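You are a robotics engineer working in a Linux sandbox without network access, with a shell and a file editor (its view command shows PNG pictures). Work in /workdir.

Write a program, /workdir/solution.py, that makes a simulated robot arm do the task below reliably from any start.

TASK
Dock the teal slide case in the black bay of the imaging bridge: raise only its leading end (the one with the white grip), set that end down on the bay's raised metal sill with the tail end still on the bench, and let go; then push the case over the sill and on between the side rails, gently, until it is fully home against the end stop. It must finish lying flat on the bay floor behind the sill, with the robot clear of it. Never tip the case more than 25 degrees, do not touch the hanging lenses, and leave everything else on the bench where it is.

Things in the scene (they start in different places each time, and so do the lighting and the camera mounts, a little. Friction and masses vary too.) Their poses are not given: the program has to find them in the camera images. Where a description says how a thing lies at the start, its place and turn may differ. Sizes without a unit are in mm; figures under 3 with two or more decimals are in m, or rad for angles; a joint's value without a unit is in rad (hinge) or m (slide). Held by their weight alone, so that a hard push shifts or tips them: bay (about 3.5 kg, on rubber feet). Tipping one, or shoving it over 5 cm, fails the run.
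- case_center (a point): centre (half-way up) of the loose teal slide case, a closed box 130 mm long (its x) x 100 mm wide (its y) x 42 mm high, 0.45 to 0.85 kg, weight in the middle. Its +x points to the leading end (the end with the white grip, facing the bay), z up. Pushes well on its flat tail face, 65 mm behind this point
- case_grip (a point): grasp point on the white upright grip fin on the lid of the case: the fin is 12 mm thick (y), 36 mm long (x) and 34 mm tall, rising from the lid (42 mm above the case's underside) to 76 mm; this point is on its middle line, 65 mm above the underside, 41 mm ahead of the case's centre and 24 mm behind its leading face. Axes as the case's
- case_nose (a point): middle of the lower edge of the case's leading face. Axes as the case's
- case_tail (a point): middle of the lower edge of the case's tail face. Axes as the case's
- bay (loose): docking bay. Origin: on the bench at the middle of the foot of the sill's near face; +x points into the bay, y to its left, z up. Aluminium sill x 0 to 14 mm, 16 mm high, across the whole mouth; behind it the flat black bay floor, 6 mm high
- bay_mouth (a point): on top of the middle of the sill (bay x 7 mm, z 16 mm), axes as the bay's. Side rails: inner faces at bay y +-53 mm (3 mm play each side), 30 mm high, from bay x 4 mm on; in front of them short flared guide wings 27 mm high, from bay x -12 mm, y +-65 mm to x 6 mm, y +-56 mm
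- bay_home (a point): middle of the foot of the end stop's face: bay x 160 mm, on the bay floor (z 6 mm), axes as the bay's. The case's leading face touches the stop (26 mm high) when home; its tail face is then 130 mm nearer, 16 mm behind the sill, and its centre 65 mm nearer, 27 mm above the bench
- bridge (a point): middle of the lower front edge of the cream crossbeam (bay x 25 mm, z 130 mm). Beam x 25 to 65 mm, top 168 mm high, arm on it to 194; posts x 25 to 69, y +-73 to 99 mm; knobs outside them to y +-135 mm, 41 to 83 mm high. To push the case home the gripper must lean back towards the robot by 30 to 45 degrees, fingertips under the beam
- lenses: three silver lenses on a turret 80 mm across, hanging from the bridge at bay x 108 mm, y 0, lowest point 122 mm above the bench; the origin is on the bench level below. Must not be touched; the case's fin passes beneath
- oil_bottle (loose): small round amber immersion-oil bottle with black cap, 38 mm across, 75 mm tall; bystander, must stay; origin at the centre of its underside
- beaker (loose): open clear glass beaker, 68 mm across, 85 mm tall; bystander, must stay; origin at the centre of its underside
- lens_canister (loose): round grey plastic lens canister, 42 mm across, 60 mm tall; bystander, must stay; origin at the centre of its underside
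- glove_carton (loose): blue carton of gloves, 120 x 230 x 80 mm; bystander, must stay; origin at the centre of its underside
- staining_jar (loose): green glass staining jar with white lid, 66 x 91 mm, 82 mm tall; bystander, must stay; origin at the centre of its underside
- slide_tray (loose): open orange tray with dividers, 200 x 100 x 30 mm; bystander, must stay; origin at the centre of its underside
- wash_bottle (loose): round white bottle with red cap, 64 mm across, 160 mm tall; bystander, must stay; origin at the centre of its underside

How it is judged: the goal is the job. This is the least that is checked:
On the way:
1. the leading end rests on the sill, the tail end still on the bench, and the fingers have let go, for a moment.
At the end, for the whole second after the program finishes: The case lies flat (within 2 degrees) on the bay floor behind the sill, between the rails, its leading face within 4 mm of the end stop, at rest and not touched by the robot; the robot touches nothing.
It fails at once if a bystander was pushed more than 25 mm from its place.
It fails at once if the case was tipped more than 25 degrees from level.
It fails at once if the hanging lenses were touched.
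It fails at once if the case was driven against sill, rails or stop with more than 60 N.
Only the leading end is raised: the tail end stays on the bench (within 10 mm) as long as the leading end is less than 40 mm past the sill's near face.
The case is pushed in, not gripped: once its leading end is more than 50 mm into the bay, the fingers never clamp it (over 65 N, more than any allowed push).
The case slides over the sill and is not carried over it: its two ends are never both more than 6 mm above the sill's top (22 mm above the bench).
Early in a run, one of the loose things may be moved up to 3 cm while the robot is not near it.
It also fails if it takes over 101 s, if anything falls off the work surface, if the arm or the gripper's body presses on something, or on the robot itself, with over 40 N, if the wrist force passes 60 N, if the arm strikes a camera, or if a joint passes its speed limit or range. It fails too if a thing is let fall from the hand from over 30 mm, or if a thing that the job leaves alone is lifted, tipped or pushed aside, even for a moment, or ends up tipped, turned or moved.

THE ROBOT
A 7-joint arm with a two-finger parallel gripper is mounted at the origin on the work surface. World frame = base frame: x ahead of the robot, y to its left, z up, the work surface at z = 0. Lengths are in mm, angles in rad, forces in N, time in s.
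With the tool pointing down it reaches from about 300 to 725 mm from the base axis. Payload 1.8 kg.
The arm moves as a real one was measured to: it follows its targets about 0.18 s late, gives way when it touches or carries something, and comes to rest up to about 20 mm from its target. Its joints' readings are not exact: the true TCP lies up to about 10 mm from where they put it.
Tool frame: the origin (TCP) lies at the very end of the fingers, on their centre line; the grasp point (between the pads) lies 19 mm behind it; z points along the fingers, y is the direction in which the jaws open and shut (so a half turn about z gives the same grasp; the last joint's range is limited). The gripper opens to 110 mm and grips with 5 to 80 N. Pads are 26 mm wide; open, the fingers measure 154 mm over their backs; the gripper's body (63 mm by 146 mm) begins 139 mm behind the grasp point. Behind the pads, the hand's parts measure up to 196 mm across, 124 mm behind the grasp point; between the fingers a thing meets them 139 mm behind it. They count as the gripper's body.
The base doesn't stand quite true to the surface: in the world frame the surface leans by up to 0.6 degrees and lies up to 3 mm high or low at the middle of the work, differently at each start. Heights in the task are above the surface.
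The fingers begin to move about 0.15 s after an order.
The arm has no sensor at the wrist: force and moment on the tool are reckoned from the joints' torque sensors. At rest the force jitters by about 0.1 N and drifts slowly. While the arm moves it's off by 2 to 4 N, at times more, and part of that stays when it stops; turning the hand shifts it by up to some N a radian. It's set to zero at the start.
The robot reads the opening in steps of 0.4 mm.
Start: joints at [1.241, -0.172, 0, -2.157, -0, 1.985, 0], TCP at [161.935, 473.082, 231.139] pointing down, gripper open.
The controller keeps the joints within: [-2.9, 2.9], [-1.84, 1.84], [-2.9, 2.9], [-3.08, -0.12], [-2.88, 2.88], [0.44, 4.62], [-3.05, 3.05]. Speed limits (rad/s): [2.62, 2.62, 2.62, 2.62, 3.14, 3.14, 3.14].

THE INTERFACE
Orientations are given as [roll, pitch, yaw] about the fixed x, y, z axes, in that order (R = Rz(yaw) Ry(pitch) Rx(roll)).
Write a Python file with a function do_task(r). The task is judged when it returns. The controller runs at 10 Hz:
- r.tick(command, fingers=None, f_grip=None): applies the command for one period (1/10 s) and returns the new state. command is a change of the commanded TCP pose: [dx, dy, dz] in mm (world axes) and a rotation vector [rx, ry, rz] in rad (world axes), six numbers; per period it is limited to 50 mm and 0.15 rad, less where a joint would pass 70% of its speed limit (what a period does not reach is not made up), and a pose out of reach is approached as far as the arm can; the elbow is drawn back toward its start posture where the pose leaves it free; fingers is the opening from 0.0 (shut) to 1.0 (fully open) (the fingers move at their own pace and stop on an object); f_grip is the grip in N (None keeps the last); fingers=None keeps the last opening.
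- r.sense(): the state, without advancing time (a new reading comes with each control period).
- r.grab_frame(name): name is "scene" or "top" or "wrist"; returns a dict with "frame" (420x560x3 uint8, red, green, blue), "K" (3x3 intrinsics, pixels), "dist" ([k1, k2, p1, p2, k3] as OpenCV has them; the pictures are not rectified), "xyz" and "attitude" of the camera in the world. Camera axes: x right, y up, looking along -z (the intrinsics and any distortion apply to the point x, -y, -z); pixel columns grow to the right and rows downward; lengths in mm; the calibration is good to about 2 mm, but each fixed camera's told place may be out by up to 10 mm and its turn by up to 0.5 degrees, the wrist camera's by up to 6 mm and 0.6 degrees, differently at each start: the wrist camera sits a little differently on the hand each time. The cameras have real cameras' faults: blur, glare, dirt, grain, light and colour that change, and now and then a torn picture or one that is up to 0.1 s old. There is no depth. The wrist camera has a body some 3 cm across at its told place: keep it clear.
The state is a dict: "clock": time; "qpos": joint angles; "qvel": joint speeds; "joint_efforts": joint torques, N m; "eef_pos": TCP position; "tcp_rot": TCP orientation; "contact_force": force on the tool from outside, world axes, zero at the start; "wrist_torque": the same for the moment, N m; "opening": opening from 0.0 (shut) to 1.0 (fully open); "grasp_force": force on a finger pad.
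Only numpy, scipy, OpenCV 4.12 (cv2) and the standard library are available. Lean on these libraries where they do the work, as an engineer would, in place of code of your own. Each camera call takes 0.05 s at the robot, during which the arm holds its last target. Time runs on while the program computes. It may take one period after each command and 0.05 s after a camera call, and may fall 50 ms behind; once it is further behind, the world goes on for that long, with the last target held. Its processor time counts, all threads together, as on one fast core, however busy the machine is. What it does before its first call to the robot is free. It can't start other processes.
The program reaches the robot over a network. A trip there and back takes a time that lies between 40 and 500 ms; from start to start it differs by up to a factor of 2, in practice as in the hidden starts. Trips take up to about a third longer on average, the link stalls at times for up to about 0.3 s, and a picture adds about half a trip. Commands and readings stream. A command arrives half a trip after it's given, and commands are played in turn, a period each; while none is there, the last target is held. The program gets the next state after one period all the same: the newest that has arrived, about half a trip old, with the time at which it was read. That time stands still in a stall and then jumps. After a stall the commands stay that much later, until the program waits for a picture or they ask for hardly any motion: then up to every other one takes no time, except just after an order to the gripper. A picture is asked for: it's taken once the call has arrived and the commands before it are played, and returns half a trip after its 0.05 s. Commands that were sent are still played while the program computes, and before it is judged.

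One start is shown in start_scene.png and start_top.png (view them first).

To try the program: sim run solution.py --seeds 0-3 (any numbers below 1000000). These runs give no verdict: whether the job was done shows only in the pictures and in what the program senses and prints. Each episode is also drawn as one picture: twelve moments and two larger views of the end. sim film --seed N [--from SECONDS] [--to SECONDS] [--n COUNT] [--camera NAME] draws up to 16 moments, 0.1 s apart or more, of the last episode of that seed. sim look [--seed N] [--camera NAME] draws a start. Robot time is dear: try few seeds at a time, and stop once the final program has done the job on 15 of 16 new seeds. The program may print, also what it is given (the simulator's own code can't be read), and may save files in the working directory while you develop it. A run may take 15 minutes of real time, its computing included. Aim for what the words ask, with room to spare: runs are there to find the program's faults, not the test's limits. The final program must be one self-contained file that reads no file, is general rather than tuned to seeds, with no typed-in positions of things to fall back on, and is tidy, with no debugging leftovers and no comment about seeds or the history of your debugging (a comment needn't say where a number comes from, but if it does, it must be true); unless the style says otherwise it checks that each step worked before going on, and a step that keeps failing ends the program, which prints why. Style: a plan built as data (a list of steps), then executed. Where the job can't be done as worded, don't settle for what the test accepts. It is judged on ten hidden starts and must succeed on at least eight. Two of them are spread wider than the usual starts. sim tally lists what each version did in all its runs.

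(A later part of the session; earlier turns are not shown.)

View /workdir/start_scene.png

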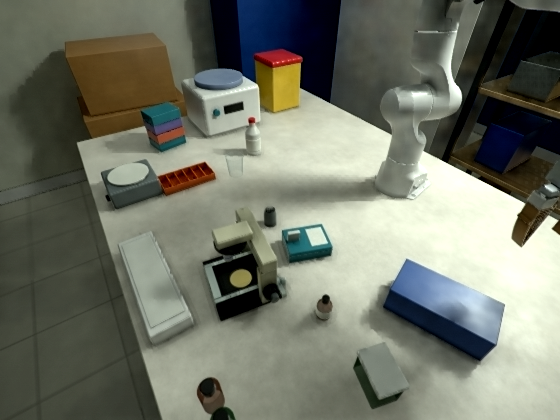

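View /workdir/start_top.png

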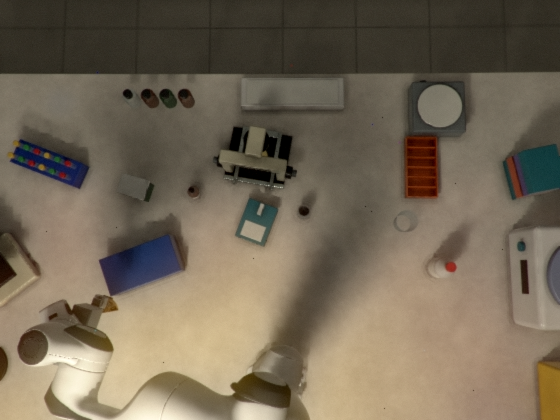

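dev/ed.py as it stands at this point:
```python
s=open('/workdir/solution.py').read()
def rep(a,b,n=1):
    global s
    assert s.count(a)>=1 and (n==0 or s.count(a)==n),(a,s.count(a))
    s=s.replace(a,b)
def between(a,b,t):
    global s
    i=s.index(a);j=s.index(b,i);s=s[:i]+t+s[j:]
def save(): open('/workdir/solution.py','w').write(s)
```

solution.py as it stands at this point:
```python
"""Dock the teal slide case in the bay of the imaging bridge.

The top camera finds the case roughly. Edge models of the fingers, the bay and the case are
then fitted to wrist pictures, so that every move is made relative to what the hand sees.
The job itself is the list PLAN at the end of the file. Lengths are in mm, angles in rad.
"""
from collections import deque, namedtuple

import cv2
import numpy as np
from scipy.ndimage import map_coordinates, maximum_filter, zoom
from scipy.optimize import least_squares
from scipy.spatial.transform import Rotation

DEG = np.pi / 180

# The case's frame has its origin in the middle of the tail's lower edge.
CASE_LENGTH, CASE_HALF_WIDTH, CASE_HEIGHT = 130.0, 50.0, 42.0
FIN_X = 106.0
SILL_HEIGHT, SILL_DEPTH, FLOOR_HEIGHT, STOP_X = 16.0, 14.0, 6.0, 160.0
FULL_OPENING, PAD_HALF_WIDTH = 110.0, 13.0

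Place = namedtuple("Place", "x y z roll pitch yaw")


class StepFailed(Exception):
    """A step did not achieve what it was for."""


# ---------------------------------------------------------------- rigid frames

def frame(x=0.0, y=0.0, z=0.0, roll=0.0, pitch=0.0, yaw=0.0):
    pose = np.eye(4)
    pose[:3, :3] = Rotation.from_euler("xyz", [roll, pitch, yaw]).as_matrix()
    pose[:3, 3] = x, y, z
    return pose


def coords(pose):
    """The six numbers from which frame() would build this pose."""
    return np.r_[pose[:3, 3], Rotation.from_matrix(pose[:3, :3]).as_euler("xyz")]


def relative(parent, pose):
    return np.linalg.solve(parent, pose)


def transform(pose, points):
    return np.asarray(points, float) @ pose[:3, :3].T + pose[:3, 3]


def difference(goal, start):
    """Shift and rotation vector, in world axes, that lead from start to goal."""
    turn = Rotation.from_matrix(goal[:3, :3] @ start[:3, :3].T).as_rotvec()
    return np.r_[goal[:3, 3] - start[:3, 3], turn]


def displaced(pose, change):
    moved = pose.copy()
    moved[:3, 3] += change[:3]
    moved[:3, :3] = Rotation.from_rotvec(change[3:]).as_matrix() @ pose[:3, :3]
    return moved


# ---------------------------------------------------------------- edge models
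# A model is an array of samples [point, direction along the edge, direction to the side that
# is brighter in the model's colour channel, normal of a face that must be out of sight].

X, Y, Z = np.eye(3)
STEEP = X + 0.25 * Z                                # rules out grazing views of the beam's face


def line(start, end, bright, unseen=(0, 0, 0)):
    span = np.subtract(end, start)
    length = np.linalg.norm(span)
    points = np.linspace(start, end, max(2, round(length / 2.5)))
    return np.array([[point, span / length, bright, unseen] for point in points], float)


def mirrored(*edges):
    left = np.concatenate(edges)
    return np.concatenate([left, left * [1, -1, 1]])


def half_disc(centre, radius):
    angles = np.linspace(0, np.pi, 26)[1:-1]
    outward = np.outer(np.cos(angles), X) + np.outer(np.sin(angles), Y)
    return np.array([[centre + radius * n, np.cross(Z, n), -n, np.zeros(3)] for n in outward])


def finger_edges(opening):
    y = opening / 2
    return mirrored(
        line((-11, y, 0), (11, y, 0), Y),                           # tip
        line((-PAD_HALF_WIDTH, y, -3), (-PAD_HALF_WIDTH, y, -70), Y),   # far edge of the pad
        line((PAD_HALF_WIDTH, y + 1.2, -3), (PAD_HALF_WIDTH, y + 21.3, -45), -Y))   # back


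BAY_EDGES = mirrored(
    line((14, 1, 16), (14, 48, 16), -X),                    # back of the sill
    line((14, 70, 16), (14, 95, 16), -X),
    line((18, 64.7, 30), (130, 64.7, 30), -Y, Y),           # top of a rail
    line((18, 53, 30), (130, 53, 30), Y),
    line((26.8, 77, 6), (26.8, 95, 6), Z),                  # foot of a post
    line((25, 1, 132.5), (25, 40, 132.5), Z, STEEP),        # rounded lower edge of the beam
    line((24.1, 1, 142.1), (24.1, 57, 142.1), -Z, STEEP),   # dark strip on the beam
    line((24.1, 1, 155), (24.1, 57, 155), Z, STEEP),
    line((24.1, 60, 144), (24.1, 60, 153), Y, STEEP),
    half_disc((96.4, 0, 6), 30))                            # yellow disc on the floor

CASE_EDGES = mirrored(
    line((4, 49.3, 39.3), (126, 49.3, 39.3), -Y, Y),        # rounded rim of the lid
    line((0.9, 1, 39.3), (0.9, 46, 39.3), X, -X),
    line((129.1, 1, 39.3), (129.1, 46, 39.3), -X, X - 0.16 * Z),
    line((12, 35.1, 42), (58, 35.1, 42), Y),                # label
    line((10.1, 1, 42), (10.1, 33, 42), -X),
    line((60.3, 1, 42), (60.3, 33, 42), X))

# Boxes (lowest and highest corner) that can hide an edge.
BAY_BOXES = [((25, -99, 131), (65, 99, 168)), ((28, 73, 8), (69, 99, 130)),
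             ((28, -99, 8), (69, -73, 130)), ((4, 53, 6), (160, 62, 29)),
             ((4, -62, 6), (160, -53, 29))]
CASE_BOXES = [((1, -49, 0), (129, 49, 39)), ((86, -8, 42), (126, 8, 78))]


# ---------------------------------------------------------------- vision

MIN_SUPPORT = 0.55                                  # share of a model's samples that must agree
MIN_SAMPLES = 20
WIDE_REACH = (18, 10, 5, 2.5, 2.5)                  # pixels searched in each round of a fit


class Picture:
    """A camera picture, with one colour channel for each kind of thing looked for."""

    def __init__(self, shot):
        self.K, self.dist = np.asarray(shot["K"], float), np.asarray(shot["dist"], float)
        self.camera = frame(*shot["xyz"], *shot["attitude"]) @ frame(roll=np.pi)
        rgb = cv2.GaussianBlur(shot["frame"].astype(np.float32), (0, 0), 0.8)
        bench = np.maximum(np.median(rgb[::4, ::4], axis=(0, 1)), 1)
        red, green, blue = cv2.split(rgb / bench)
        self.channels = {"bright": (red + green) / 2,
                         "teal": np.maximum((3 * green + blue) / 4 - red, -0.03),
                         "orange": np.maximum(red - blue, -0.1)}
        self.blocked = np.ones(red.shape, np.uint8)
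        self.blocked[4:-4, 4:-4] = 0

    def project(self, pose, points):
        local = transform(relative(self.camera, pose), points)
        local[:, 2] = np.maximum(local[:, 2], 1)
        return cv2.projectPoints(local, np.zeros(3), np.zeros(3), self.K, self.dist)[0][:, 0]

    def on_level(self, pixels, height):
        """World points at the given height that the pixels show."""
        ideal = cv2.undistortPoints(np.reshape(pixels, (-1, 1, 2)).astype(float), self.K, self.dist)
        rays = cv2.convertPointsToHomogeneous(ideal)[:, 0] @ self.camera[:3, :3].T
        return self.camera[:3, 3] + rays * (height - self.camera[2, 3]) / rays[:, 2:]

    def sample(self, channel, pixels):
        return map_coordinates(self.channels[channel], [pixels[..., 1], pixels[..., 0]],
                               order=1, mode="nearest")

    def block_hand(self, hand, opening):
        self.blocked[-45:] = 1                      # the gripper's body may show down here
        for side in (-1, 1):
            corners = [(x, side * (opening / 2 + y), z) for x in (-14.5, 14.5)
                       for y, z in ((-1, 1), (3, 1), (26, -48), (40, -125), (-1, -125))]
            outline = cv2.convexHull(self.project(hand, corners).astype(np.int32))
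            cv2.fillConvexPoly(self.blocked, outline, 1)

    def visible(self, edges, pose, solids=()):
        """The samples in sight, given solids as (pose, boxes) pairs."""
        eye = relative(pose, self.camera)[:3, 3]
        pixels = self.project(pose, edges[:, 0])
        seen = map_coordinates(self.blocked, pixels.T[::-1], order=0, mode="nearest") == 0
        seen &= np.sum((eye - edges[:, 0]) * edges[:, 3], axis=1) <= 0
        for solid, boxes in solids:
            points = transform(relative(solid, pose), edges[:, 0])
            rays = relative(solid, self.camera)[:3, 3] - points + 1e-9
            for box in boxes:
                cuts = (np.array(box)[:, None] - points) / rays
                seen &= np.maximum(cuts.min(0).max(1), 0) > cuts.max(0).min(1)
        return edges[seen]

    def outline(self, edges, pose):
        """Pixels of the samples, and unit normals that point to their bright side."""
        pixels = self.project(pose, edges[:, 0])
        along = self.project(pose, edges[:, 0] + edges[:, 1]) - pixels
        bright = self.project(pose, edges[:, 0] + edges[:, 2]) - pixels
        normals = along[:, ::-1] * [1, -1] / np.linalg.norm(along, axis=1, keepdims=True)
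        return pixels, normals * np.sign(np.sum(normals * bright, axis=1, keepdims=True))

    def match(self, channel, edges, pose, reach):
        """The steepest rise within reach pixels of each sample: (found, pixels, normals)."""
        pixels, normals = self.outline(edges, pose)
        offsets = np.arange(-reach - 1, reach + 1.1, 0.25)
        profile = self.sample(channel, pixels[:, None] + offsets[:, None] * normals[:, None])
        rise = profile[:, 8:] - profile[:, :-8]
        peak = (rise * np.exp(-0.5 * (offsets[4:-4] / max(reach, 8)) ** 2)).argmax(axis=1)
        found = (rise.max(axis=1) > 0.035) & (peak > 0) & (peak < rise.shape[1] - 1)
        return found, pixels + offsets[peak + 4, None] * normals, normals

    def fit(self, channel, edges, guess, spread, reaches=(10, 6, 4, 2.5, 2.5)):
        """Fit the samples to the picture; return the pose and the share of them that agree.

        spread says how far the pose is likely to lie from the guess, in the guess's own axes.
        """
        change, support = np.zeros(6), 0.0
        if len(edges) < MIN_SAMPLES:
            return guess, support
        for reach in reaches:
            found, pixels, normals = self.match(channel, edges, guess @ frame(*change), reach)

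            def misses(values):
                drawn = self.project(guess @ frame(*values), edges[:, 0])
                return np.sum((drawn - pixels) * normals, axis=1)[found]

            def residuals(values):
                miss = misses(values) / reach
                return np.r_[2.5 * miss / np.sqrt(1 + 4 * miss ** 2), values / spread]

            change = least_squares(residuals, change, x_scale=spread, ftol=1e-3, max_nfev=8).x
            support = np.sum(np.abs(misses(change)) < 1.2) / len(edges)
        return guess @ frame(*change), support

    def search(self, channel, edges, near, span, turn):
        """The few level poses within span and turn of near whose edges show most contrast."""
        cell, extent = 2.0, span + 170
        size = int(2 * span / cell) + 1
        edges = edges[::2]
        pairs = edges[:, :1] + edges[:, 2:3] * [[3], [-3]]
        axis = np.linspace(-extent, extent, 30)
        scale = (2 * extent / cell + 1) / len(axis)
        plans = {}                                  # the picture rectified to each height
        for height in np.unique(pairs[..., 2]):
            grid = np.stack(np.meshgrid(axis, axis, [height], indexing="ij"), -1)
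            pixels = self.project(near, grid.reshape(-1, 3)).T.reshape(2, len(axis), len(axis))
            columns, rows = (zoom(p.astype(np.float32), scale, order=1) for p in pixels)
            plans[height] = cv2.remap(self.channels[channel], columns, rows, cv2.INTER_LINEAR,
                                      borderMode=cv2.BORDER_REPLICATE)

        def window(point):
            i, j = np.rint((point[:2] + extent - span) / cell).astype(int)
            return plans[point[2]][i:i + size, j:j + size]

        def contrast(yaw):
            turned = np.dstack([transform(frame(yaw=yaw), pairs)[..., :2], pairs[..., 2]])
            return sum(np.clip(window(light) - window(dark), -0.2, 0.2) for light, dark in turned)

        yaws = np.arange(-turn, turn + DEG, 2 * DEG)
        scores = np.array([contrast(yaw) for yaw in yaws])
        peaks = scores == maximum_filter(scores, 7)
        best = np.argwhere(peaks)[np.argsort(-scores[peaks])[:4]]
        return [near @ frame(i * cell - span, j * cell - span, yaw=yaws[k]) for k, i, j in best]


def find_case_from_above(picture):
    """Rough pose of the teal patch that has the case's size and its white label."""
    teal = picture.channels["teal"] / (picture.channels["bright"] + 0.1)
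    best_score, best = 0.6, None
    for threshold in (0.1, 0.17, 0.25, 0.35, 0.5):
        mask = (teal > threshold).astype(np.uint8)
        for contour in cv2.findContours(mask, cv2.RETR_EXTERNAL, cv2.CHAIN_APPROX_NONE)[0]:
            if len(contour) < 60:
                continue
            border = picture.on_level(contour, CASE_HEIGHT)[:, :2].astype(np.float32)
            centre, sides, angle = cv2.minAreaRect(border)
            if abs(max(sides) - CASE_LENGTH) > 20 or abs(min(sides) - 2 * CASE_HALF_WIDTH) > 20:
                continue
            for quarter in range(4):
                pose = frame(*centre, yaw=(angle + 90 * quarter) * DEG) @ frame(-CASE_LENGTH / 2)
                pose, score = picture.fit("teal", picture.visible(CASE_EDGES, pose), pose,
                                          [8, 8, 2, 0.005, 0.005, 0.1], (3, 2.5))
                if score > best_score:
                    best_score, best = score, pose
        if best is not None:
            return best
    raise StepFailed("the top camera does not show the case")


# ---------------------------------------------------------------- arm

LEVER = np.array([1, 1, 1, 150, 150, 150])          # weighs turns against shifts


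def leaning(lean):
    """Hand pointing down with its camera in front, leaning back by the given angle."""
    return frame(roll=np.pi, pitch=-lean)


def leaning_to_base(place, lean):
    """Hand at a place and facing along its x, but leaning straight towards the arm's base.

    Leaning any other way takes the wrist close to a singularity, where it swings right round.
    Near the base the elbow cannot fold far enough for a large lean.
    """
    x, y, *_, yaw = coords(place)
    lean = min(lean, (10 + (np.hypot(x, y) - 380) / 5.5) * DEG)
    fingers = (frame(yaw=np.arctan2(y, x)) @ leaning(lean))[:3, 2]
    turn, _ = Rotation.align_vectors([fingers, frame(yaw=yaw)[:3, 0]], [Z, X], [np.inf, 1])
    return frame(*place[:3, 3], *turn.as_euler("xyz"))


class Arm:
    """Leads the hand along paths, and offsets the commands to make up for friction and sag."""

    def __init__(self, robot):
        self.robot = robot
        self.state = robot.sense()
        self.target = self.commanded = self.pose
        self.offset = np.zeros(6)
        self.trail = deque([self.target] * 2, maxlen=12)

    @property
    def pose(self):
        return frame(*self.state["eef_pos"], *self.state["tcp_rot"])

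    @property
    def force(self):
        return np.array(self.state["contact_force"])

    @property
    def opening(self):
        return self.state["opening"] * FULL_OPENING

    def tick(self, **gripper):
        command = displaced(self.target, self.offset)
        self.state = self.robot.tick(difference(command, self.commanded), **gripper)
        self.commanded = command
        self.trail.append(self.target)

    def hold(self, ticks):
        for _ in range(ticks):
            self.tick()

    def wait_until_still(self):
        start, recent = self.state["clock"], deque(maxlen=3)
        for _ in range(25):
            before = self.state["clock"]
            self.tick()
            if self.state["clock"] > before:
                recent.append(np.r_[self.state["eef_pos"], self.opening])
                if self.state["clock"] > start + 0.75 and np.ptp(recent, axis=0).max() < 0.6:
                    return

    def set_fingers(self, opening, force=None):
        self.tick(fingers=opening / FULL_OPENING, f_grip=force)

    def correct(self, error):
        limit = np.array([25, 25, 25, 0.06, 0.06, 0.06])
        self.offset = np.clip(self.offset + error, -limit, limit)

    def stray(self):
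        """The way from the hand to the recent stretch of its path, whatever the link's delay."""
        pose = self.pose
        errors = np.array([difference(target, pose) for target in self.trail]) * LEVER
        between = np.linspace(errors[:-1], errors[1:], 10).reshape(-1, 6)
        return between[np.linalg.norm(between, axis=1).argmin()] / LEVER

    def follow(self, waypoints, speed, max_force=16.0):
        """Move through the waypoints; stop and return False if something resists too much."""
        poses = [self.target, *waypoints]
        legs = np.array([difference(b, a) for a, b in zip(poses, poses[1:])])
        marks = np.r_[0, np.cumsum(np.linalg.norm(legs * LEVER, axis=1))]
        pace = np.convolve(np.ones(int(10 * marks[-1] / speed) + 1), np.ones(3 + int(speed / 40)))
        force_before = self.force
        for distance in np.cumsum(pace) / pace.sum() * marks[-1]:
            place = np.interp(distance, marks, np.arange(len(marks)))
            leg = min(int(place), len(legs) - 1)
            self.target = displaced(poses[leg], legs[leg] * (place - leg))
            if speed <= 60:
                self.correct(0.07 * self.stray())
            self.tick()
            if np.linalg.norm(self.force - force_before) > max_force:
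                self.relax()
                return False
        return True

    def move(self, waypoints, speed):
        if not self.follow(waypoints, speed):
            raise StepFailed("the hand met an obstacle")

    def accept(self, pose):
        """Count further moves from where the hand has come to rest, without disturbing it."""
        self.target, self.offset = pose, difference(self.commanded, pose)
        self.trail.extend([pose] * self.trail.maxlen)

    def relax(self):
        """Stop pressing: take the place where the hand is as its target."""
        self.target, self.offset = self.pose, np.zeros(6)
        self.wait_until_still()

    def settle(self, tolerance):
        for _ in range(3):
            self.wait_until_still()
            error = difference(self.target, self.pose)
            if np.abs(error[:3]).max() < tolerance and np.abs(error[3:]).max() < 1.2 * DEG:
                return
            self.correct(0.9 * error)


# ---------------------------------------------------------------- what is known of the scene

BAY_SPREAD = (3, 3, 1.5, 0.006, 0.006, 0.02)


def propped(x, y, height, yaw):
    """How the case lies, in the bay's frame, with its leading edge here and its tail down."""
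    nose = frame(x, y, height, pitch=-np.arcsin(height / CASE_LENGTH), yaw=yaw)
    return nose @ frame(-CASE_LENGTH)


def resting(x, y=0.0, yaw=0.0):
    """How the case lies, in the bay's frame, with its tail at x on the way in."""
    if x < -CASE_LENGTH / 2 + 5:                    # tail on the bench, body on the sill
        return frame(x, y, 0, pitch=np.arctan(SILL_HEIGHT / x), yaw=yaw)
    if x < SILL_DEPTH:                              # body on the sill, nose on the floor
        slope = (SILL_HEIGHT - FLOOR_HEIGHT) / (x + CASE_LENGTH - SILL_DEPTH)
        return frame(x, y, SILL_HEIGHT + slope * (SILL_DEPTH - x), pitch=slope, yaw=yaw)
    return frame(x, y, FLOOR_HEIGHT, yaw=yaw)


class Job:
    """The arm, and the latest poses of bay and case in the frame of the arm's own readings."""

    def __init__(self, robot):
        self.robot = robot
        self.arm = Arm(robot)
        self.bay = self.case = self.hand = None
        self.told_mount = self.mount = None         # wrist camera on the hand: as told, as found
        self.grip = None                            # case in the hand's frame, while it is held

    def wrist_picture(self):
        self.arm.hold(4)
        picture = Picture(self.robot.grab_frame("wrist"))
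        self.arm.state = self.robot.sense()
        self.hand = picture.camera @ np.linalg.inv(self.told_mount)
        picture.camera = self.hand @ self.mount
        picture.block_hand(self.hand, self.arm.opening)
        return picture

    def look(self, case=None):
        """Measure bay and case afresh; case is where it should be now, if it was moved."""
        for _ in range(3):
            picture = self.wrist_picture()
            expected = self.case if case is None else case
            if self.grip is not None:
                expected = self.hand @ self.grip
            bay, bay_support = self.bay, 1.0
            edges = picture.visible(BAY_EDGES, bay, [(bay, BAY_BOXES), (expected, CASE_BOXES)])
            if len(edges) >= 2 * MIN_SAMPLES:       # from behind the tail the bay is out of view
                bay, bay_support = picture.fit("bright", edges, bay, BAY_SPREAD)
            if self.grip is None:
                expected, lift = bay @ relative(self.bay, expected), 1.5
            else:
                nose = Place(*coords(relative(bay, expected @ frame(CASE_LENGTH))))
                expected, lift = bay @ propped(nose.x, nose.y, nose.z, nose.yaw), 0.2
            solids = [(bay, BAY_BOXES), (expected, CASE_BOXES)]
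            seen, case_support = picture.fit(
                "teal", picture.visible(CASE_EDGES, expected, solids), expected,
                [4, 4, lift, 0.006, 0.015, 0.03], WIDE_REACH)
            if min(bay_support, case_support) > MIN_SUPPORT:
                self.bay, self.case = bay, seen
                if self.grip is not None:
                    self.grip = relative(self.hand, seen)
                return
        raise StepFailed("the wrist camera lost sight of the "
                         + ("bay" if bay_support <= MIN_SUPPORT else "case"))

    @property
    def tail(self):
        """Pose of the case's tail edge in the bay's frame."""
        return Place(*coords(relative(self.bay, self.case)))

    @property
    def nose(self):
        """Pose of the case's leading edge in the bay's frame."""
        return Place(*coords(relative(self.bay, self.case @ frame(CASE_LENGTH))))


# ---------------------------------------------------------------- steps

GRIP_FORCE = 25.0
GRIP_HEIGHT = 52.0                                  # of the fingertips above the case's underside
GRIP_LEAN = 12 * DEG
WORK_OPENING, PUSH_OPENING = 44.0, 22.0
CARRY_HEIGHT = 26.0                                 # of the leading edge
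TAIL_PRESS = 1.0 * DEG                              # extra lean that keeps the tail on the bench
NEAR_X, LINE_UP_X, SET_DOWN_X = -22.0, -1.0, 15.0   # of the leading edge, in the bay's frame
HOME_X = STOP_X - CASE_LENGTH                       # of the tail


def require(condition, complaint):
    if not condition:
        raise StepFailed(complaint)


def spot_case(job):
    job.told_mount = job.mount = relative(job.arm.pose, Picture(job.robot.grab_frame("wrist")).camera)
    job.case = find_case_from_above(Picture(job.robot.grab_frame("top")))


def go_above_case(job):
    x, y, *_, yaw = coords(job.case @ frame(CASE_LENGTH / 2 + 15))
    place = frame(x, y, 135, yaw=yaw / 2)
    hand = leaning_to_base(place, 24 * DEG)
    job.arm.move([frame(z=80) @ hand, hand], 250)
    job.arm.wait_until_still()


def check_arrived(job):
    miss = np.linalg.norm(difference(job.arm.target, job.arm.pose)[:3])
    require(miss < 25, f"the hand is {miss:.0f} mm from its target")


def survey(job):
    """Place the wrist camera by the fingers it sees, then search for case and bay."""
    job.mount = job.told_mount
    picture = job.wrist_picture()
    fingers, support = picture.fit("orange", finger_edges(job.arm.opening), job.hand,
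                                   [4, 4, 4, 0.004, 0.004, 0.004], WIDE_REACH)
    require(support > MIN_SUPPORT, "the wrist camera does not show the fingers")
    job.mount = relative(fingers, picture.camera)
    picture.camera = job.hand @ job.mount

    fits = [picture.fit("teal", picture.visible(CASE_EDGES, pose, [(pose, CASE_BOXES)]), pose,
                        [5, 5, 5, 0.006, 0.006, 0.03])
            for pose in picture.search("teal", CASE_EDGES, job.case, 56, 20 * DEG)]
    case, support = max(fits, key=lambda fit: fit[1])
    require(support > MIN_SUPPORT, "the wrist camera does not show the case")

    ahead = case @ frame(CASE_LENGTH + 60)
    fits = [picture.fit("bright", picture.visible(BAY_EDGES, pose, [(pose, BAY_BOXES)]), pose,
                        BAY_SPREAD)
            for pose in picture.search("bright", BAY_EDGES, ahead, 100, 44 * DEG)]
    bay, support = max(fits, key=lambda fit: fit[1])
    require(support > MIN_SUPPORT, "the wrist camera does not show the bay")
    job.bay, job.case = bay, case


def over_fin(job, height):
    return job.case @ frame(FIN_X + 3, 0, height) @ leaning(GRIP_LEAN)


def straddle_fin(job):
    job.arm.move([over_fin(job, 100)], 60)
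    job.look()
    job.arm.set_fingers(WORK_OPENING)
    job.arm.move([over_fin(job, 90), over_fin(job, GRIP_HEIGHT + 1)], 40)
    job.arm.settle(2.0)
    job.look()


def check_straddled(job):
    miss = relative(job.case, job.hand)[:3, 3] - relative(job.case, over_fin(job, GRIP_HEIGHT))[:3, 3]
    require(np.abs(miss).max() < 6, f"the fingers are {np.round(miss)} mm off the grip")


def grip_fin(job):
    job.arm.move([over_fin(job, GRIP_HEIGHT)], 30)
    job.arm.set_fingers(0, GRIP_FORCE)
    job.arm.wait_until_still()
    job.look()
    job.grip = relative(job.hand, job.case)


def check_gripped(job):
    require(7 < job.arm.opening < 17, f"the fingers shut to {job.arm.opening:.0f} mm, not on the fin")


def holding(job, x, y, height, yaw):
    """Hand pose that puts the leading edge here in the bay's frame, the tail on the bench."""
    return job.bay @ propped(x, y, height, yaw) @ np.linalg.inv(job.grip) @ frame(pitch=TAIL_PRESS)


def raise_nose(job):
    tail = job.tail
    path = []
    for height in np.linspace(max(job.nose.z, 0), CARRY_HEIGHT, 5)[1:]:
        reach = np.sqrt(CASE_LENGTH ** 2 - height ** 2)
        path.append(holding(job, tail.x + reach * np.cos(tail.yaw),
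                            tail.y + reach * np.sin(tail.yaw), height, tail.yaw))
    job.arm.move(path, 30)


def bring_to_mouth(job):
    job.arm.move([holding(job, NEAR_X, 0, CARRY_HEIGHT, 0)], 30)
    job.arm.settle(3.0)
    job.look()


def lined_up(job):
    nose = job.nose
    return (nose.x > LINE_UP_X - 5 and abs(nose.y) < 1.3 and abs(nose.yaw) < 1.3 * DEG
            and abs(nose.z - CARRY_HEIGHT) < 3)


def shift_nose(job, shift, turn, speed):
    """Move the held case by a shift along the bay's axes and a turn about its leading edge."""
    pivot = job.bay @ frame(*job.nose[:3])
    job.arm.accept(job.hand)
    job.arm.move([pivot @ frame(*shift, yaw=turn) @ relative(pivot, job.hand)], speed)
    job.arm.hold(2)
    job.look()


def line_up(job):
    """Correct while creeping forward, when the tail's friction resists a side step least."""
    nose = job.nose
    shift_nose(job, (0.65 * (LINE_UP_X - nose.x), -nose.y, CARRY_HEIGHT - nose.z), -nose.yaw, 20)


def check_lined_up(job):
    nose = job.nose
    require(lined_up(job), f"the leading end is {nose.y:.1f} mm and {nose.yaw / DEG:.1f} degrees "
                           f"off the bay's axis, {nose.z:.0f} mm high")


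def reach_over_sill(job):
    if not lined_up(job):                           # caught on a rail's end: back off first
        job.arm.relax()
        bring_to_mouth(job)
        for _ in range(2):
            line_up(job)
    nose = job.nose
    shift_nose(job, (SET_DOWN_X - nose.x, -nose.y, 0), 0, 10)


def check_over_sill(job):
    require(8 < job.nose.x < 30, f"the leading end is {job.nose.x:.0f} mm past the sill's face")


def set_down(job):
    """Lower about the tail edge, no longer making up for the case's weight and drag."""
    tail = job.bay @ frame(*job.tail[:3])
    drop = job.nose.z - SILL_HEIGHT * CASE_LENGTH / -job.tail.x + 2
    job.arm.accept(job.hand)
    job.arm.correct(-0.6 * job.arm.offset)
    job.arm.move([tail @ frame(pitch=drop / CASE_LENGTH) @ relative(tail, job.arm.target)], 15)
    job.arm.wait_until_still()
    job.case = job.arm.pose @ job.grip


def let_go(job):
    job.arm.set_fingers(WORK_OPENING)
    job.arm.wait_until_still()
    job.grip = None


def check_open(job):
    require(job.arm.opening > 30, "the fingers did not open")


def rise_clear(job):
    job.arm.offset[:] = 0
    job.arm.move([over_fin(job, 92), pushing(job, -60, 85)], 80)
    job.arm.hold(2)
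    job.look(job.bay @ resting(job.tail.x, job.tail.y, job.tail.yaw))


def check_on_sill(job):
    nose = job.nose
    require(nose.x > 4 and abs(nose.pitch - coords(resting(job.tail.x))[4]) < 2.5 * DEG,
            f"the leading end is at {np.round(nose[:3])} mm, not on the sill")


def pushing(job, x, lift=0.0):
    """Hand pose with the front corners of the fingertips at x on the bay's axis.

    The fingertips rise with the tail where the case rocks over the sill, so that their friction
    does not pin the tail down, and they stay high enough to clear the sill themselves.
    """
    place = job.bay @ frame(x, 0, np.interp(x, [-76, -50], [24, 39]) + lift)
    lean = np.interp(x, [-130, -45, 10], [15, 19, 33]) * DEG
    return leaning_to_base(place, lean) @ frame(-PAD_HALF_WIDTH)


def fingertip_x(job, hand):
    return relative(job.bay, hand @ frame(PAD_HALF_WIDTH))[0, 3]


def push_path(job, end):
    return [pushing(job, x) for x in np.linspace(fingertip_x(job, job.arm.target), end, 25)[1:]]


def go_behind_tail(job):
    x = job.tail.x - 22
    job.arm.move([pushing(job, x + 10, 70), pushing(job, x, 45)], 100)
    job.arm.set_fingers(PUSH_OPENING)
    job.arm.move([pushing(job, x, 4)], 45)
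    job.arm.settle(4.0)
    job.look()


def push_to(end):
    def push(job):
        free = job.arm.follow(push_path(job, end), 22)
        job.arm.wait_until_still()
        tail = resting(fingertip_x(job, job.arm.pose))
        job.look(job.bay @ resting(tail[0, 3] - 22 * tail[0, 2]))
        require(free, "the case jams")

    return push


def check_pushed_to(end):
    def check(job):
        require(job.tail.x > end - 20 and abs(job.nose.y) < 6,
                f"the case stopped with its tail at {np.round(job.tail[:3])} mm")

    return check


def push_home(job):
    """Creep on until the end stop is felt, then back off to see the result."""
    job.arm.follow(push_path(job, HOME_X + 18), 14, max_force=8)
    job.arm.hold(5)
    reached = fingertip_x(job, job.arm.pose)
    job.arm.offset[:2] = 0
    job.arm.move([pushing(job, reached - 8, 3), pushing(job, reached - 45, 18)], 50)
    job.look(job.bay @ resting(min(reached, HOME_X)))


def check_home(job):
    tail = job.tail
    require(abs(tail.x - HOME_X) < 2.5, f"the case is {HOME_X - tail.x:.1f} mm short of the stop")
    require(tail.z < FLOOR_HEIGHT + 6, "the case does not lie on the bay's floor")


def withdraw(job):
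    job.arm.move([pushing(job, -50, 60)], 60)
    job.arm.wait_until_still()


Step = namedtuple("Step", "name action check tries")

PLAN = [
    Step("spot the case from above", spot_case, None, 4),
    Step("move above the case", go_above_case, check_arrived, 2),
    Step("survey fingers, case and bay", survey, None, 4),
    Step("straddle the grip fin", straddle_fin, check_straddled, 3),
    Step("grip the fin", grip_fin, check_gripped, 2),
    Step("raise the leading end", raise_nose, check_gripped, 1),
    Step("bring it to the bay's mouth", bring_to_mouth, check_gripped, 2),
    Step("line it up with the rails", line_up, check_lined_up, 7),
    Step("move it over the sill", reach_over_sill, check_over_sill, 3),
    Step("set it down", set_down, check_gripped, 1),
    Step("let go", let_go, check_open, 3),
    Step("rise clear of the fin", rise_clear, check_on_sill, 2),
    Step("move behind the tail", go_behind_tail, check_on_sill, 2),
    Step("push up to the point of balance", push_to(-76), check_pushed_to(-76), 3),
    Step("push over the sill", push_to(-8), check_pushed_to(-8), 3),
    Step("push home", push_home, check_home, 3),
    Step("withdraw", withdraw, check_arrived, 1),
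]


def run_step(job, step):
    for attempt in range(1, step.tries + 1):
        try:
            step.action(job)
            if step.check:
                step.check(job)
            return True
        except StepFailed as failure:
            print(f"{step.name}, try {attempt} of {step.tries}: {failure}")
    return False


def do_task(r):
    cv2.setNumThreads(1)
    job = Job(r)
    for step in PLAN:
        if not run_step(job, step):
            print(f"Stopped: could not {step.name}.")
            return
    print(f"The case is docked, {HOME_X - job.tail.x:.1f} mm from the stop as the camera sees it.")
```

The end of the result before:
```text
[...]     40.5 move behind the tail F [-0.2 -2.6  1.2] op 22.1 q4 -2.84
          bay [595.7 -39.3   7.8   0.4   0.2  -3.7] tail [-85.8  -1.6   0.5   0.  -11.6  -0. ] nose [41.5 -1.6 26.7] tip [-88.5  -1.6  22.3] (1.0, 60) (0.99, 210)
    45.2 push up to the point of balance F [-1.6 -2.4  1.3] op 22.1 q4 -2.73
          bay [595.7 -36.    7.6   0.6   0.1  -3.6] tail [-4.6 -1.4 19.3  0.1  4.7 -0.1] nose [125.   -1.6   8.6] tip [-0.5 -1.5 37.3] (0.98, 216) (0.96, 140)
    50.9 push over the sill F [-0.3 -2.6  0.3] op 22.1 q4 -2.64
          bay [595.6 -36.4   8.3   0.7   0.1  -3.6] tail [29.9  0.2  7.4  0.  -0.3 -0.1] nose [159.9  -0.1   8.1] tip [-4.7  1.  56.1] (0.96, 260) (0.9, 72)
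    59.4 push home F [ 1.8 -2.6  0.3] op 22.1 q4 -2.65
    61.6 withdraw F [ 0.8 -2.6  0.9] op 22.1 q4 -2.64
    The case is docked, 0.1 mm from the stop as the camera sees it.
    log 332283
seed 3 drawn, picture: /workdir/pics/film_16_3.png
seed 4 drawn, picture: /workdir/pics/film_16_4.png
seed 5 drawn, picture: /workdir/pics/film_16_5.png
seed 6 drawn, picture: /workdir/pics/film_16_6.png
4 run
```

```bash
cd /workdir; sim film --seed 6 --from 45.5 --to 49.5 --n 12 --camera scene | tee dev/o; cp $(grep -o '/workdir.*png' dev/o) dev/f.png; for s in $(seq 20 49); do sim look --seed $s --camera top >/dev/null; done
cat > dev/t3.py <<'E'
import sys;sys.path.insert(0,'.')
from solution import *
import pickle,glob
sh=pickle.load(open('dev/p0_305139.pkl','rb'))['top'];ims=[]
for fn in sorted(glob.glob('pics/look_*.png')):
    if fn.endswith('look_2.png'):continue
    im=cv2.imread(fn);p=Picture(dict(sh,frame=im[...,::-1].copy()))
    try:
        c=find_case_from_above(p)
        for q in p.project(c,CASE_EDGES[::4,0]):cv2.circle(im,tuple(np.rint(q).astype(int).tolist()),0,(0,0,255),-1)
    except StepFailed as e:print(fn,e)
    ims.append(im[110:290,160:380])
while len(ims)%8:ims.append(ims[0]*0)
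cv2.imwrite('dev/a.png',np.vstack([np.hstack(ims[i:i+8]) for i in range(0,len(ims),8)]))
E
python3 dev/t3.py
```

View /workdir/dev/f.png

View /workdir/dev/a.png

```text
picture: /workdir/pics/part_0_6.png
```

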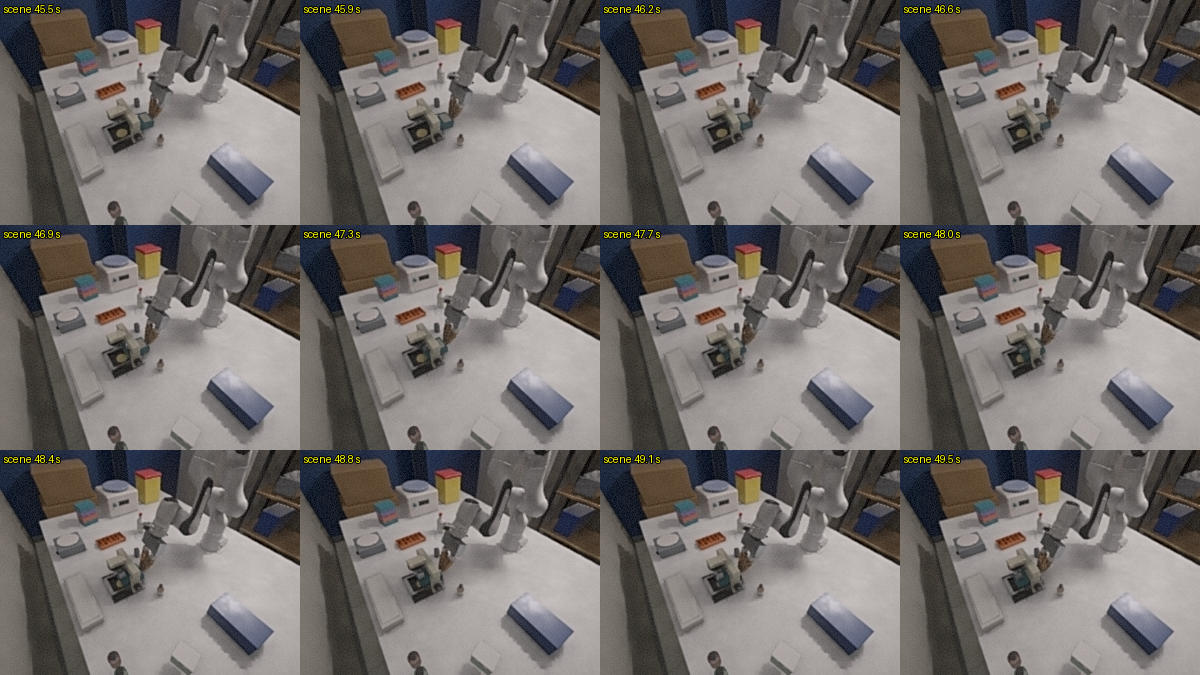

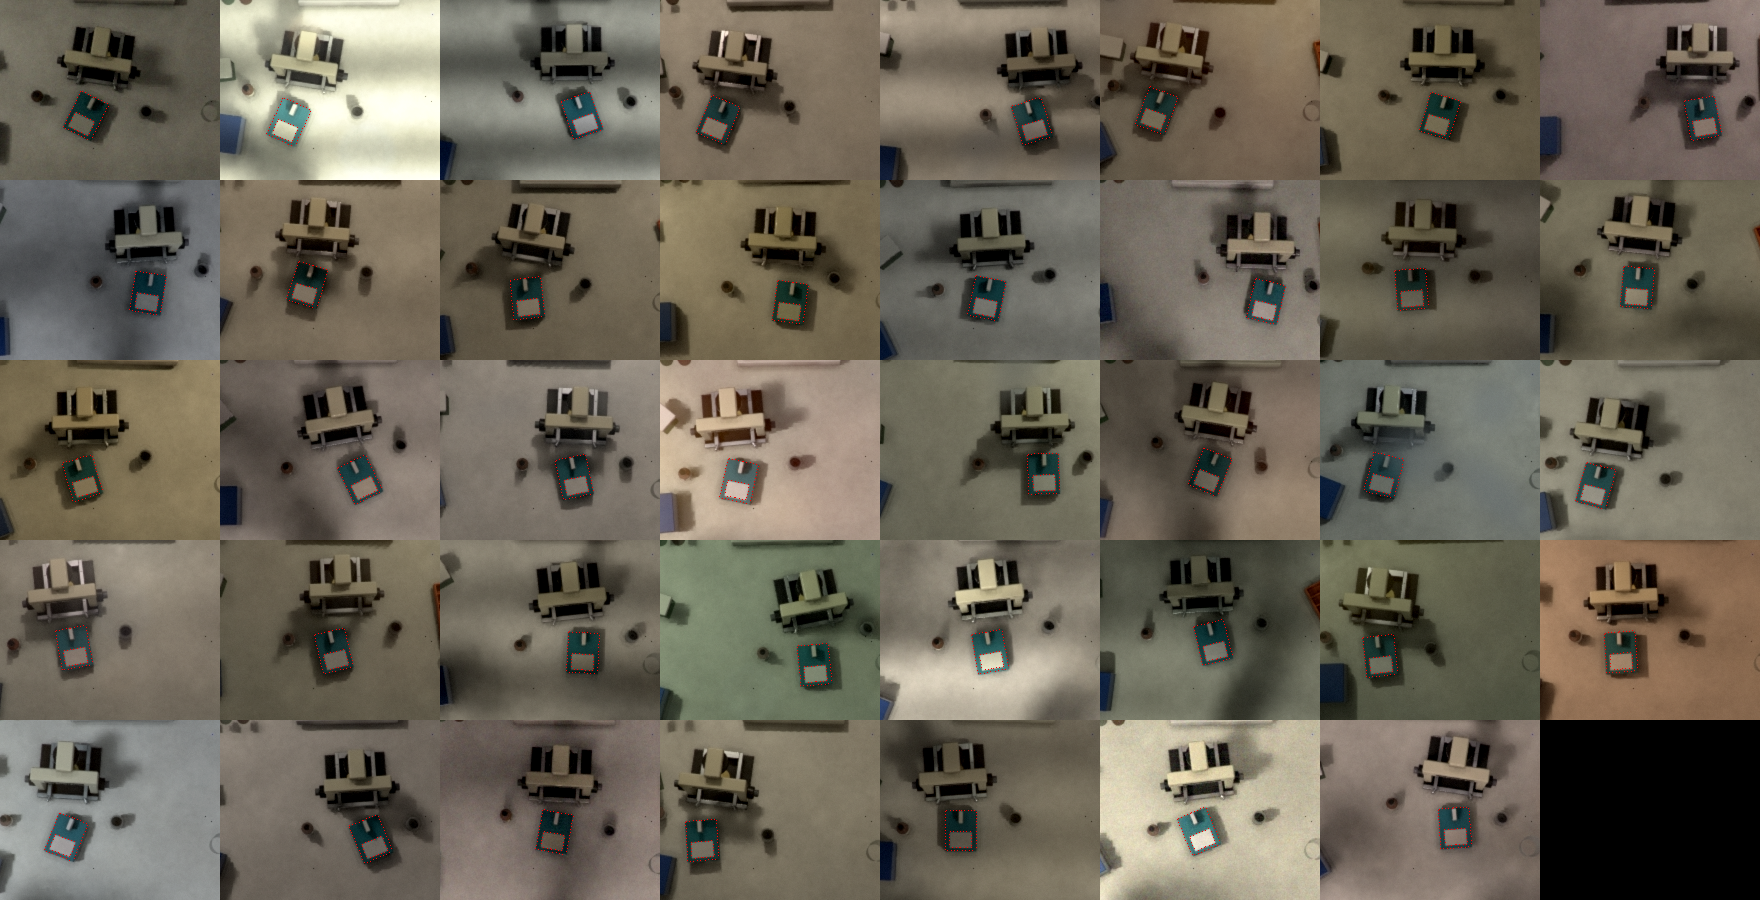

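```bash
cd /workdir/dev; python3 - <<'E'
from ed import *
rep("best_score, best = 0.6, None","best_score, best = 0.72, None")
rep('''        if best is not None:
            return best
    raise StepFailed("the top camera does not show the case")
''','''    require(best is not None, "the top camera does not show the case")
    return best
''')
req='''def require(condition, complaint):
    if not condition:
        raise StepFailed(complaint)


'''
rep(req,"");rep("# ---------------------------------------------------------------- rigid",req+"# ---------------------------------------------------------------- rigid")
rep('''        if not self.follow(waypoints, speed):
            raise StepFailed("the hand met an obstacle")''','''        require(self.follow(waypoints, speed), "the hand met an obstacle")''')
rep('''    job.told_mount = job.mount = relative(job.arm.pose, Picture(job.robot.grab_frame("wrist")).camera)''','''    job.told_mount = relative(job.arm.pose, Picture(job.robot.grab_frame("wrist")).camera)''')
between("def lined_up","def shift_nose","")
between("def check_lined_up","def check_over_sill",'''def check_lined_up(job):
    nose = job.nose
    require(nose.x > LINE_UP_X - 5 and abs(nose.y) < 1.3 and abs(nose.z - CARRY_HEIGHT) < 3,
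            f"the leading end is at {np.round(nose[:3], 1)} mm in the bay's frame")
    require(abs(nose.yaw) < 1.3 * DEG, f"the case is {nose.yaw / DEG:.1f} degrees askew")


def reach_over_sill(job):
    nose = job.nose
    shift_nose(job, (SET_DOWN_X - nose.x, -nose.y, 0), 0, 10)


''')
between("def check_straddled","def grip_fin",'''def check_straddled(job):
    miss = np.linalg.norm(difference(over_fin(job, GRIP_HEIGHT), job.hand)[:3])
    require(miss < 9, f"the fingers are {miss:.0f} mm off the grip")


def open_and_rise(job):
    job.grip = None
    job.arm.set_fingers(WORK_OPENING)
    job.arm.wait_until_still()
    job.arm.move([frame(z=50) @ job.arm.target], 80)
    job.arm.set_fingers(FULL_OPENING)


''')
rep('''    job.arm.move([frame(z=80) @ hand, hand], 250)
''','''    far = np.linalg.norm(difference(hand, job.arm.target)[:2]) > 120
    job.arm.move([frame(z=80) @ hand, hand] if far else [hand], 250 if far else 80)
''')
rep("def push_to(end):",'''def ease_off(job):
    job.arm.relax()
    job.arm.move([pushing(job, fingertip_x(job, job.arm.pose) - 10, 2)], 30)
    job.arm.wait_until_still()


def push_to(end):''')
rep("        job.look(job.bay @ resting(tail[0, 3] - 22 * tail[0, 2]))\n","")
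rep("        tail = resting(fingertip_x(job, job.arm.pose))\n","        job.look(job.bay @ resting(fingertip_x(job, job.arm.pose)))\n")
rep("[15, 19, 33]","[15, 19, 35]");rep("[24, 39]","[24, 39.5]")
rep("            if speed <= 60:\n","            if speed <= PRECISE_SPEED:\n")
rep("# weighs turns against shifts\n","# weighs turns against shifts\nPRECISE_SPEED = 60                                  # up to here a move is steered onto its path\n")
between("Step = namedtuple","def do_task",'''# ---------------------------------------------------------------- plan
# A step whose action or check fails is tried again, after its recovery steps.

Step = namedtuple("Step", "name action check tries recovery", defaults=[()])

OPEN_AND_RISE = Step("open and rise", open_and_rise, check_open, 1)
GO_ABOVE = Step("move above the case", go_above_case, check_arrived, 2)
SURVEY = Step("survey fingers, case and bay", survey, check_facing_bay, 4)
STRADDLE = Step("straddle the fin", straddle_fin, check_straddled, 3,
                [OPEN_AND_RISE, GO_ABOVE, SURVEY])
APPROACH = [
    Step("bring the leading end to the bay", bring_to_mouth, check_gripped, 2),
    Step("edge in between the guide wings", line_up, check_gripped, 2),
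    Step("line up with the rails", line_up, check_lined_up, 6),
]
EASE_OFF = Step("ease off the tail", ease_off, check_arrived, 1)

PLAN = [
    Step("spot the case from above", spot_case, check_in_reach, 4),
    GO_ABOVE,
    SURVEY,
    STRADDLE,
    Step("grip the fin", grip_fin, check_gripped, 2, [OPEN_AND_RISE, STRADDLE]),
    Step("raise the leading end", raise_nose, check_gripped, 1),
    *APPROACH,
    Step("move the leading end over the sill", reach_over_sill, check_over_sill, 3, APPROACH),
    Step("set it down", set_down, check_gripped, 1),
    Step("let go", let_go, check_open, 3),
    Step("rise clear of the fin", rise_clear, check_on_sill, 2),
    Step("move behind the tail", go_behind_tail, check_on_sill, 2),
    Step("push towards the point of balance", push_to(-76), check_pushed_to(-76), 3, [EASE_OFF]),
    Step("push over the sill", push_to(-8), check_pushed_to(-8), 3, [EASE_OFF]),
    Step("push home", push_home, check_home, 3),
    Step("withdraw", withdraw, check_arrived, 1),
]


def run_step(job, step):
    for attempt in range(step.tries):
        if attempt and not all(run_step(job, recovery) for recovery in step.recovery):
            break
        try:
            step.action(job)
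            step.check(job)
            return True
        except StepFailed as failure:
            print(f"{step.name}, try {attempt + 1} of {step.tries}: {failure}")
    return False


''')
rep("def go_above_case",'''def check_in_reach(job):
    require(np.hypot(*job.case[:2, 3]) < 650, "the case is out of reach")


def go_above_case''')
rep("def over_fin",'''def check_facing_bay(job):
    nose = job.nose
    require(nose.x < 3 and abs(nose.z) < 8, "the case does not lie on the bench before the bay")


def over_fin''')
rep('''f"The case is docked, {HOME_X - job.tail.x:.1f} mm from the stop as the camera sees it."''','''f"The case is docked; the camera puts it {abs(HOME_X - job.tail.x):.1f} mm from home."''')
save()
E
cat > inj.py <<'E'

def _bad(job,done=[]):
    if not done:
        done.append(1);shift_nose(job,(0,5.5-job.nose.y,0),0,10);shift_nose(job,(SET_DOWN_X-job.nose.x,0,0),0,10)
    else: reach_over_sill(job)
def _stop(e):
    def f(job):
        job.arm.follow(push_path(job,e),22);p=job.wrist_picture();x=fingertip_x(job,job.hand);R=[]
        for pit in range(-20,10,4):
            g=job.bay@frame(x,0,max(0,16-x*np.tan(pit*DEG)),pitch=pit*DEG)
            R.append(_fit(p,'teal',p.visible(CASE_EDGES,g,[(job.bay,BAY_BOXES),(g,CASE_BOXES)]),g,[4,4,4,.006,.1,.03],WIDE_REACH))
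        c,s=max(R,key=lambda r:r[1]);print('ROCK tail',coords(relative(job.bay,c))*_D,'nose',relative(job.bay,c@frame(130))[:3,3],s)
    return Step('probe',f,check_arrived,1)
PLAN=[s._replace(action=_bad) if s.action is reach_over_sill else s for s in PLAN]
PLAN[-3:-3]=[_stop(e) for e in (-68,-60,-52,-44,-34)]
E
cd ..; cat solution.py dev/hook.py dev/inj.py > dev/run.py; sim run dev/run.py --seeds 7; sim tally
```

```text
seed 7: ran (72.08 s, 2.42 s of it while the program computed)
  peaks (forces smoothed over 0.04 s; joint_speed as a share of its limit): {'wrist_N': 9.48, 'joint_speed': 0.18}
  printed:
    0.0 spot the case from above F [0. 0. 0.] op 110.0 q4 -2.16
    4.8 move above the case F [-0.5 -0.8  1.7] op 110.0 q4 -2.74
    5.8 survey fingers, case and bay F [-0.6 -1.4  1.1] op 110.0 q4 -2.74 (0.99, 110) (1.0, 250) (0.46, 250) (0.48, 249) (0.33, 236) (1.0, 302) (0.41, 272) (0.51, 278) (0.57, 302)
          bay [570.7 195.7   7.6   1.1  -0.4  -6.9] tail [-184.    12.2    0.3   -0.9    0.    12.1] nose [-56.9  39.4   0.3] tip [-66.1  43.3 103. ] (0.94, 280) (1.0, 222)
          bay [570.2 195.8   6.9   1.1  -0.4  -6.8] tail [-183.7   12.7    1.    -0.9   -0.2   12. ] nose [-56.5  39.8   1.4] tip [-63.1  38.5  57.9] (0.89, 277) (1.0, 74)
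    13.4 straddle the fin F [ 0.3 -2.4  0.5] op 44.2 q4 -2.44
          bay [570.2 195.9   6.8   1.   -0.4  -6.8] tail [-184.2   12.8    0.2   -0.9   -0.1   11.9] nose [-57.   39.6   0.4] tip [-62.4  39.   57.6] (0.9, 280) (1.0, 64)
    15.7 grip the fin F [-0.8 -3.6  1. ] op 10.2 q4 -2.44
    17.3 raise the leading end F [-0.3 -1.6  0.8] op 10.2 q4 -2.56
          bay [570.  198.7   7.1   1.4  -0.2  -6.7] tail [-150.    -4.    -0.2   -0.1  -11.8    0.8] nose [-22.8  -2.3  26.4] tip [-39.4  -2.5  80.5] (1.0, 286) (0.94, 63)
    22.4 bring the leading end to the bay F [-2.8 -2.6 -1.6] op 10.2 q4 -2.57
          bay [570.2 198.9   6.9   1.5  -0.3  -6.6] tail [-135.8    2.2    0.1    0.1  -11.9   -0.3] nose [-8.6  1.6 26.9] tip [-25.6   1.3  80.9] (0.93, 300) (0.87, 62)
    24.6 edge in between the guide wings F [-2.3 -2.1 -3.5] op 10.2 q4 -2.52
          bay [570.3 198.8   6.9   1.5  -0.3  -6.5] tail [-131.5    0.7   -0.1    0.   -11.8   -0.8] nose [-4.2 -1.  26.5] tip [-21.   -1.1  80.5] (1.0, 262) (0.97, 63)
    26.4 line up with the rails F [-2.4 -1.5 -1.8] op 10.2 q4 -2.51
          bay [570.3 199.    6.8   1.5  -0.3  -6.6] tail [-128.8    3.     0.    -0.1  -12.1   -0.1] nose [-1.6  2.7 27.2] tip [-18.5   2.6  81.1] (1.0, 262) (0.79, 63)
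          bay [570.1 199.3   7.1   1.6  -0.3  -6.6] tail [-111.7    6.4    0.     0.2  -11.9   -2. ] nose [15.5  2.  26.9] tip [-2.   2.6 80.8] (0.93, 232) (0.89, 63)
    31.6 move the leading end over the sill F [-2.7 -1.3 -2.1] op 10.2 q4 -2.46
    33.7 set it down F [-1.9 -2.   2. ] op 10.2 q4 -2.42
    34.7 let go F [-0.8 -2.3  0.5] op 44.2 q4 -2.41
          bay [571.3 196.    7.9   1.   -0.3  -6.9] tail [-112.3    4.5    1.6   -0.2   -8.6   -1.4] nose [16.2  1.5 20.9] tip [-55.7   1.4 113.1] (0.97, 203) (1.0, 160)
    37.5 rise clear of the fin F [-0.7 -2.1  0. ] op 44.2 q4 -2.57
          bay [571.3 196.    7.9   1.   -0.3  -6.9] tail [-114.     3.8   -0.1    0.1   -8.9   -1.3] nose [14.4  0.9 19.9] tip [-135.4   -1.6   28.4] (1.0, 206)
    42.1 move behind the tail F [-0.9 -3.   0.2] op 22.1 q4 -2.76
          bay [570.5 196.3   6.1   1.   -0.3  -6.9] tail [-84.    2.3   1.8   0.5 -11.1  -2.1] nose [43.5 -2.4 26.9] tip [-86.3   1.   23.9] (0.83, 71) (0.94, 212)
    47.1 push towards the point of balance F [-2.9 -2.  -0.5] op 22.1 q4 -2.67
    ROCK tail [-72.5   0.7   3.2   0.2 -12.   -1.8] nose [54.6 -3.3 30.2] 1.0
    48.9 probe F [-2.8 -1.1 -1.5] op 22.1 q4 -2.65
    ROCK tail [-62.5   1.3  10.2   0.3  -7.8  -1.8] nose [66.3 -2.8 27.8] 1.0
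    50.7 probe F [-2.7 -2.7  1. ] op 22.1 q4 -2.63
    ROCK tail [-54.    1.   18.4   0.2  -0.5  -0.8] nose [76.  -0.7 19.5] 1.0
    52.6 probe F [-2.9 -2.9  0.4] op 22.1 q4 -2.61
    ROCK tail [-44.6   0.4  26.6   0.1   7.4  -0. ] nose [84.4  0.4  9.9] 1.0
    54.4 probe F [-1.8 -2.1  0.6] op 22.1 q4 -2.59
    ROCK tail [-32.5   2.1  24.3   0.2   6.5  -0.1] nose [96.7  1.8  9.5] 1.0
    56.4 probe F [-1.8 -2.5 -0.5] op 22.1 q4 -2.59
          bay [570.1 198.7   7.4   1.3  -0.1  -6.7] tail [-7.7 -1.  19.1  0.2  4.7  1. ] nose [121.8   1.3   8.5] tip [-4.5 -0.6 36.8] (0.99, 202) (1.0, 115)
    60.2 push over the sill F [-2.4 -1.7  0.7] op 22.1 q4 -2.64
          bay [570.5 198.7   7.6   1.3  -0.1  -6.7] tail [29.6 -0.2  8.2  0.  -0.2  0. ] nose [159.6  -0.1   8.5] tip [-1.5 -0.1 58.4] (1.0, 238) (1.0, 66)
    68.2 push home F [-1.1 -3.  -0.6] op 22.1 q4 -2.63
    70.4 withdraw F [-0.8 -1.9 -0.5] op 22.1 q4 -2.60
    The case is docked; the camera puts it 0.4 mm from home.
    log 270038
seed 7 drawn, picture: /workdir/pics/film_17_7.png
1 run
version 1, dev/p0.py: 2 runs, on seeds 0-1; peak wrist force 0 N, highest fall 0 mm, largest shift of a thing to be left alone 0 mm
version 2, dev/p1.py: 3 runs, on seeds 0-2; peak wrist force 5 N, highest fall 0 mm, largest shift of a thing to be left alone 0 mm
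version 3, dev/run.py: 1 runs, on seeds 2; peak wrist force 4 N, highest fall 0 mm, largest shift of a thing to be left alone 0 mm
version 4, dev/run.py: 2 runs, on seeds 2-3; peak wrist force 16 N, highest fall 0 mm, largest shift of a thing to be left alone 0 mm
version 5, dev/run.py: 4 runs, on seeds 2-5; peak wrist force 12 N, highest fall 0 mm, largest shift of a thing to be left alone 0 mm
version 6, dev/run.py: 4 runs, on seeds 3-6; peak wrist force 12 N, highest fall 0 mm, largest shift of a thing to be left alone 0 mm
version 7, dev/run.py: 1 runs, on seeds 7; peak wrist force 10 N, highest fall 0 mm, largest shift of a thing to be left alone 0 mm
The program as it stands hasn't run.
```

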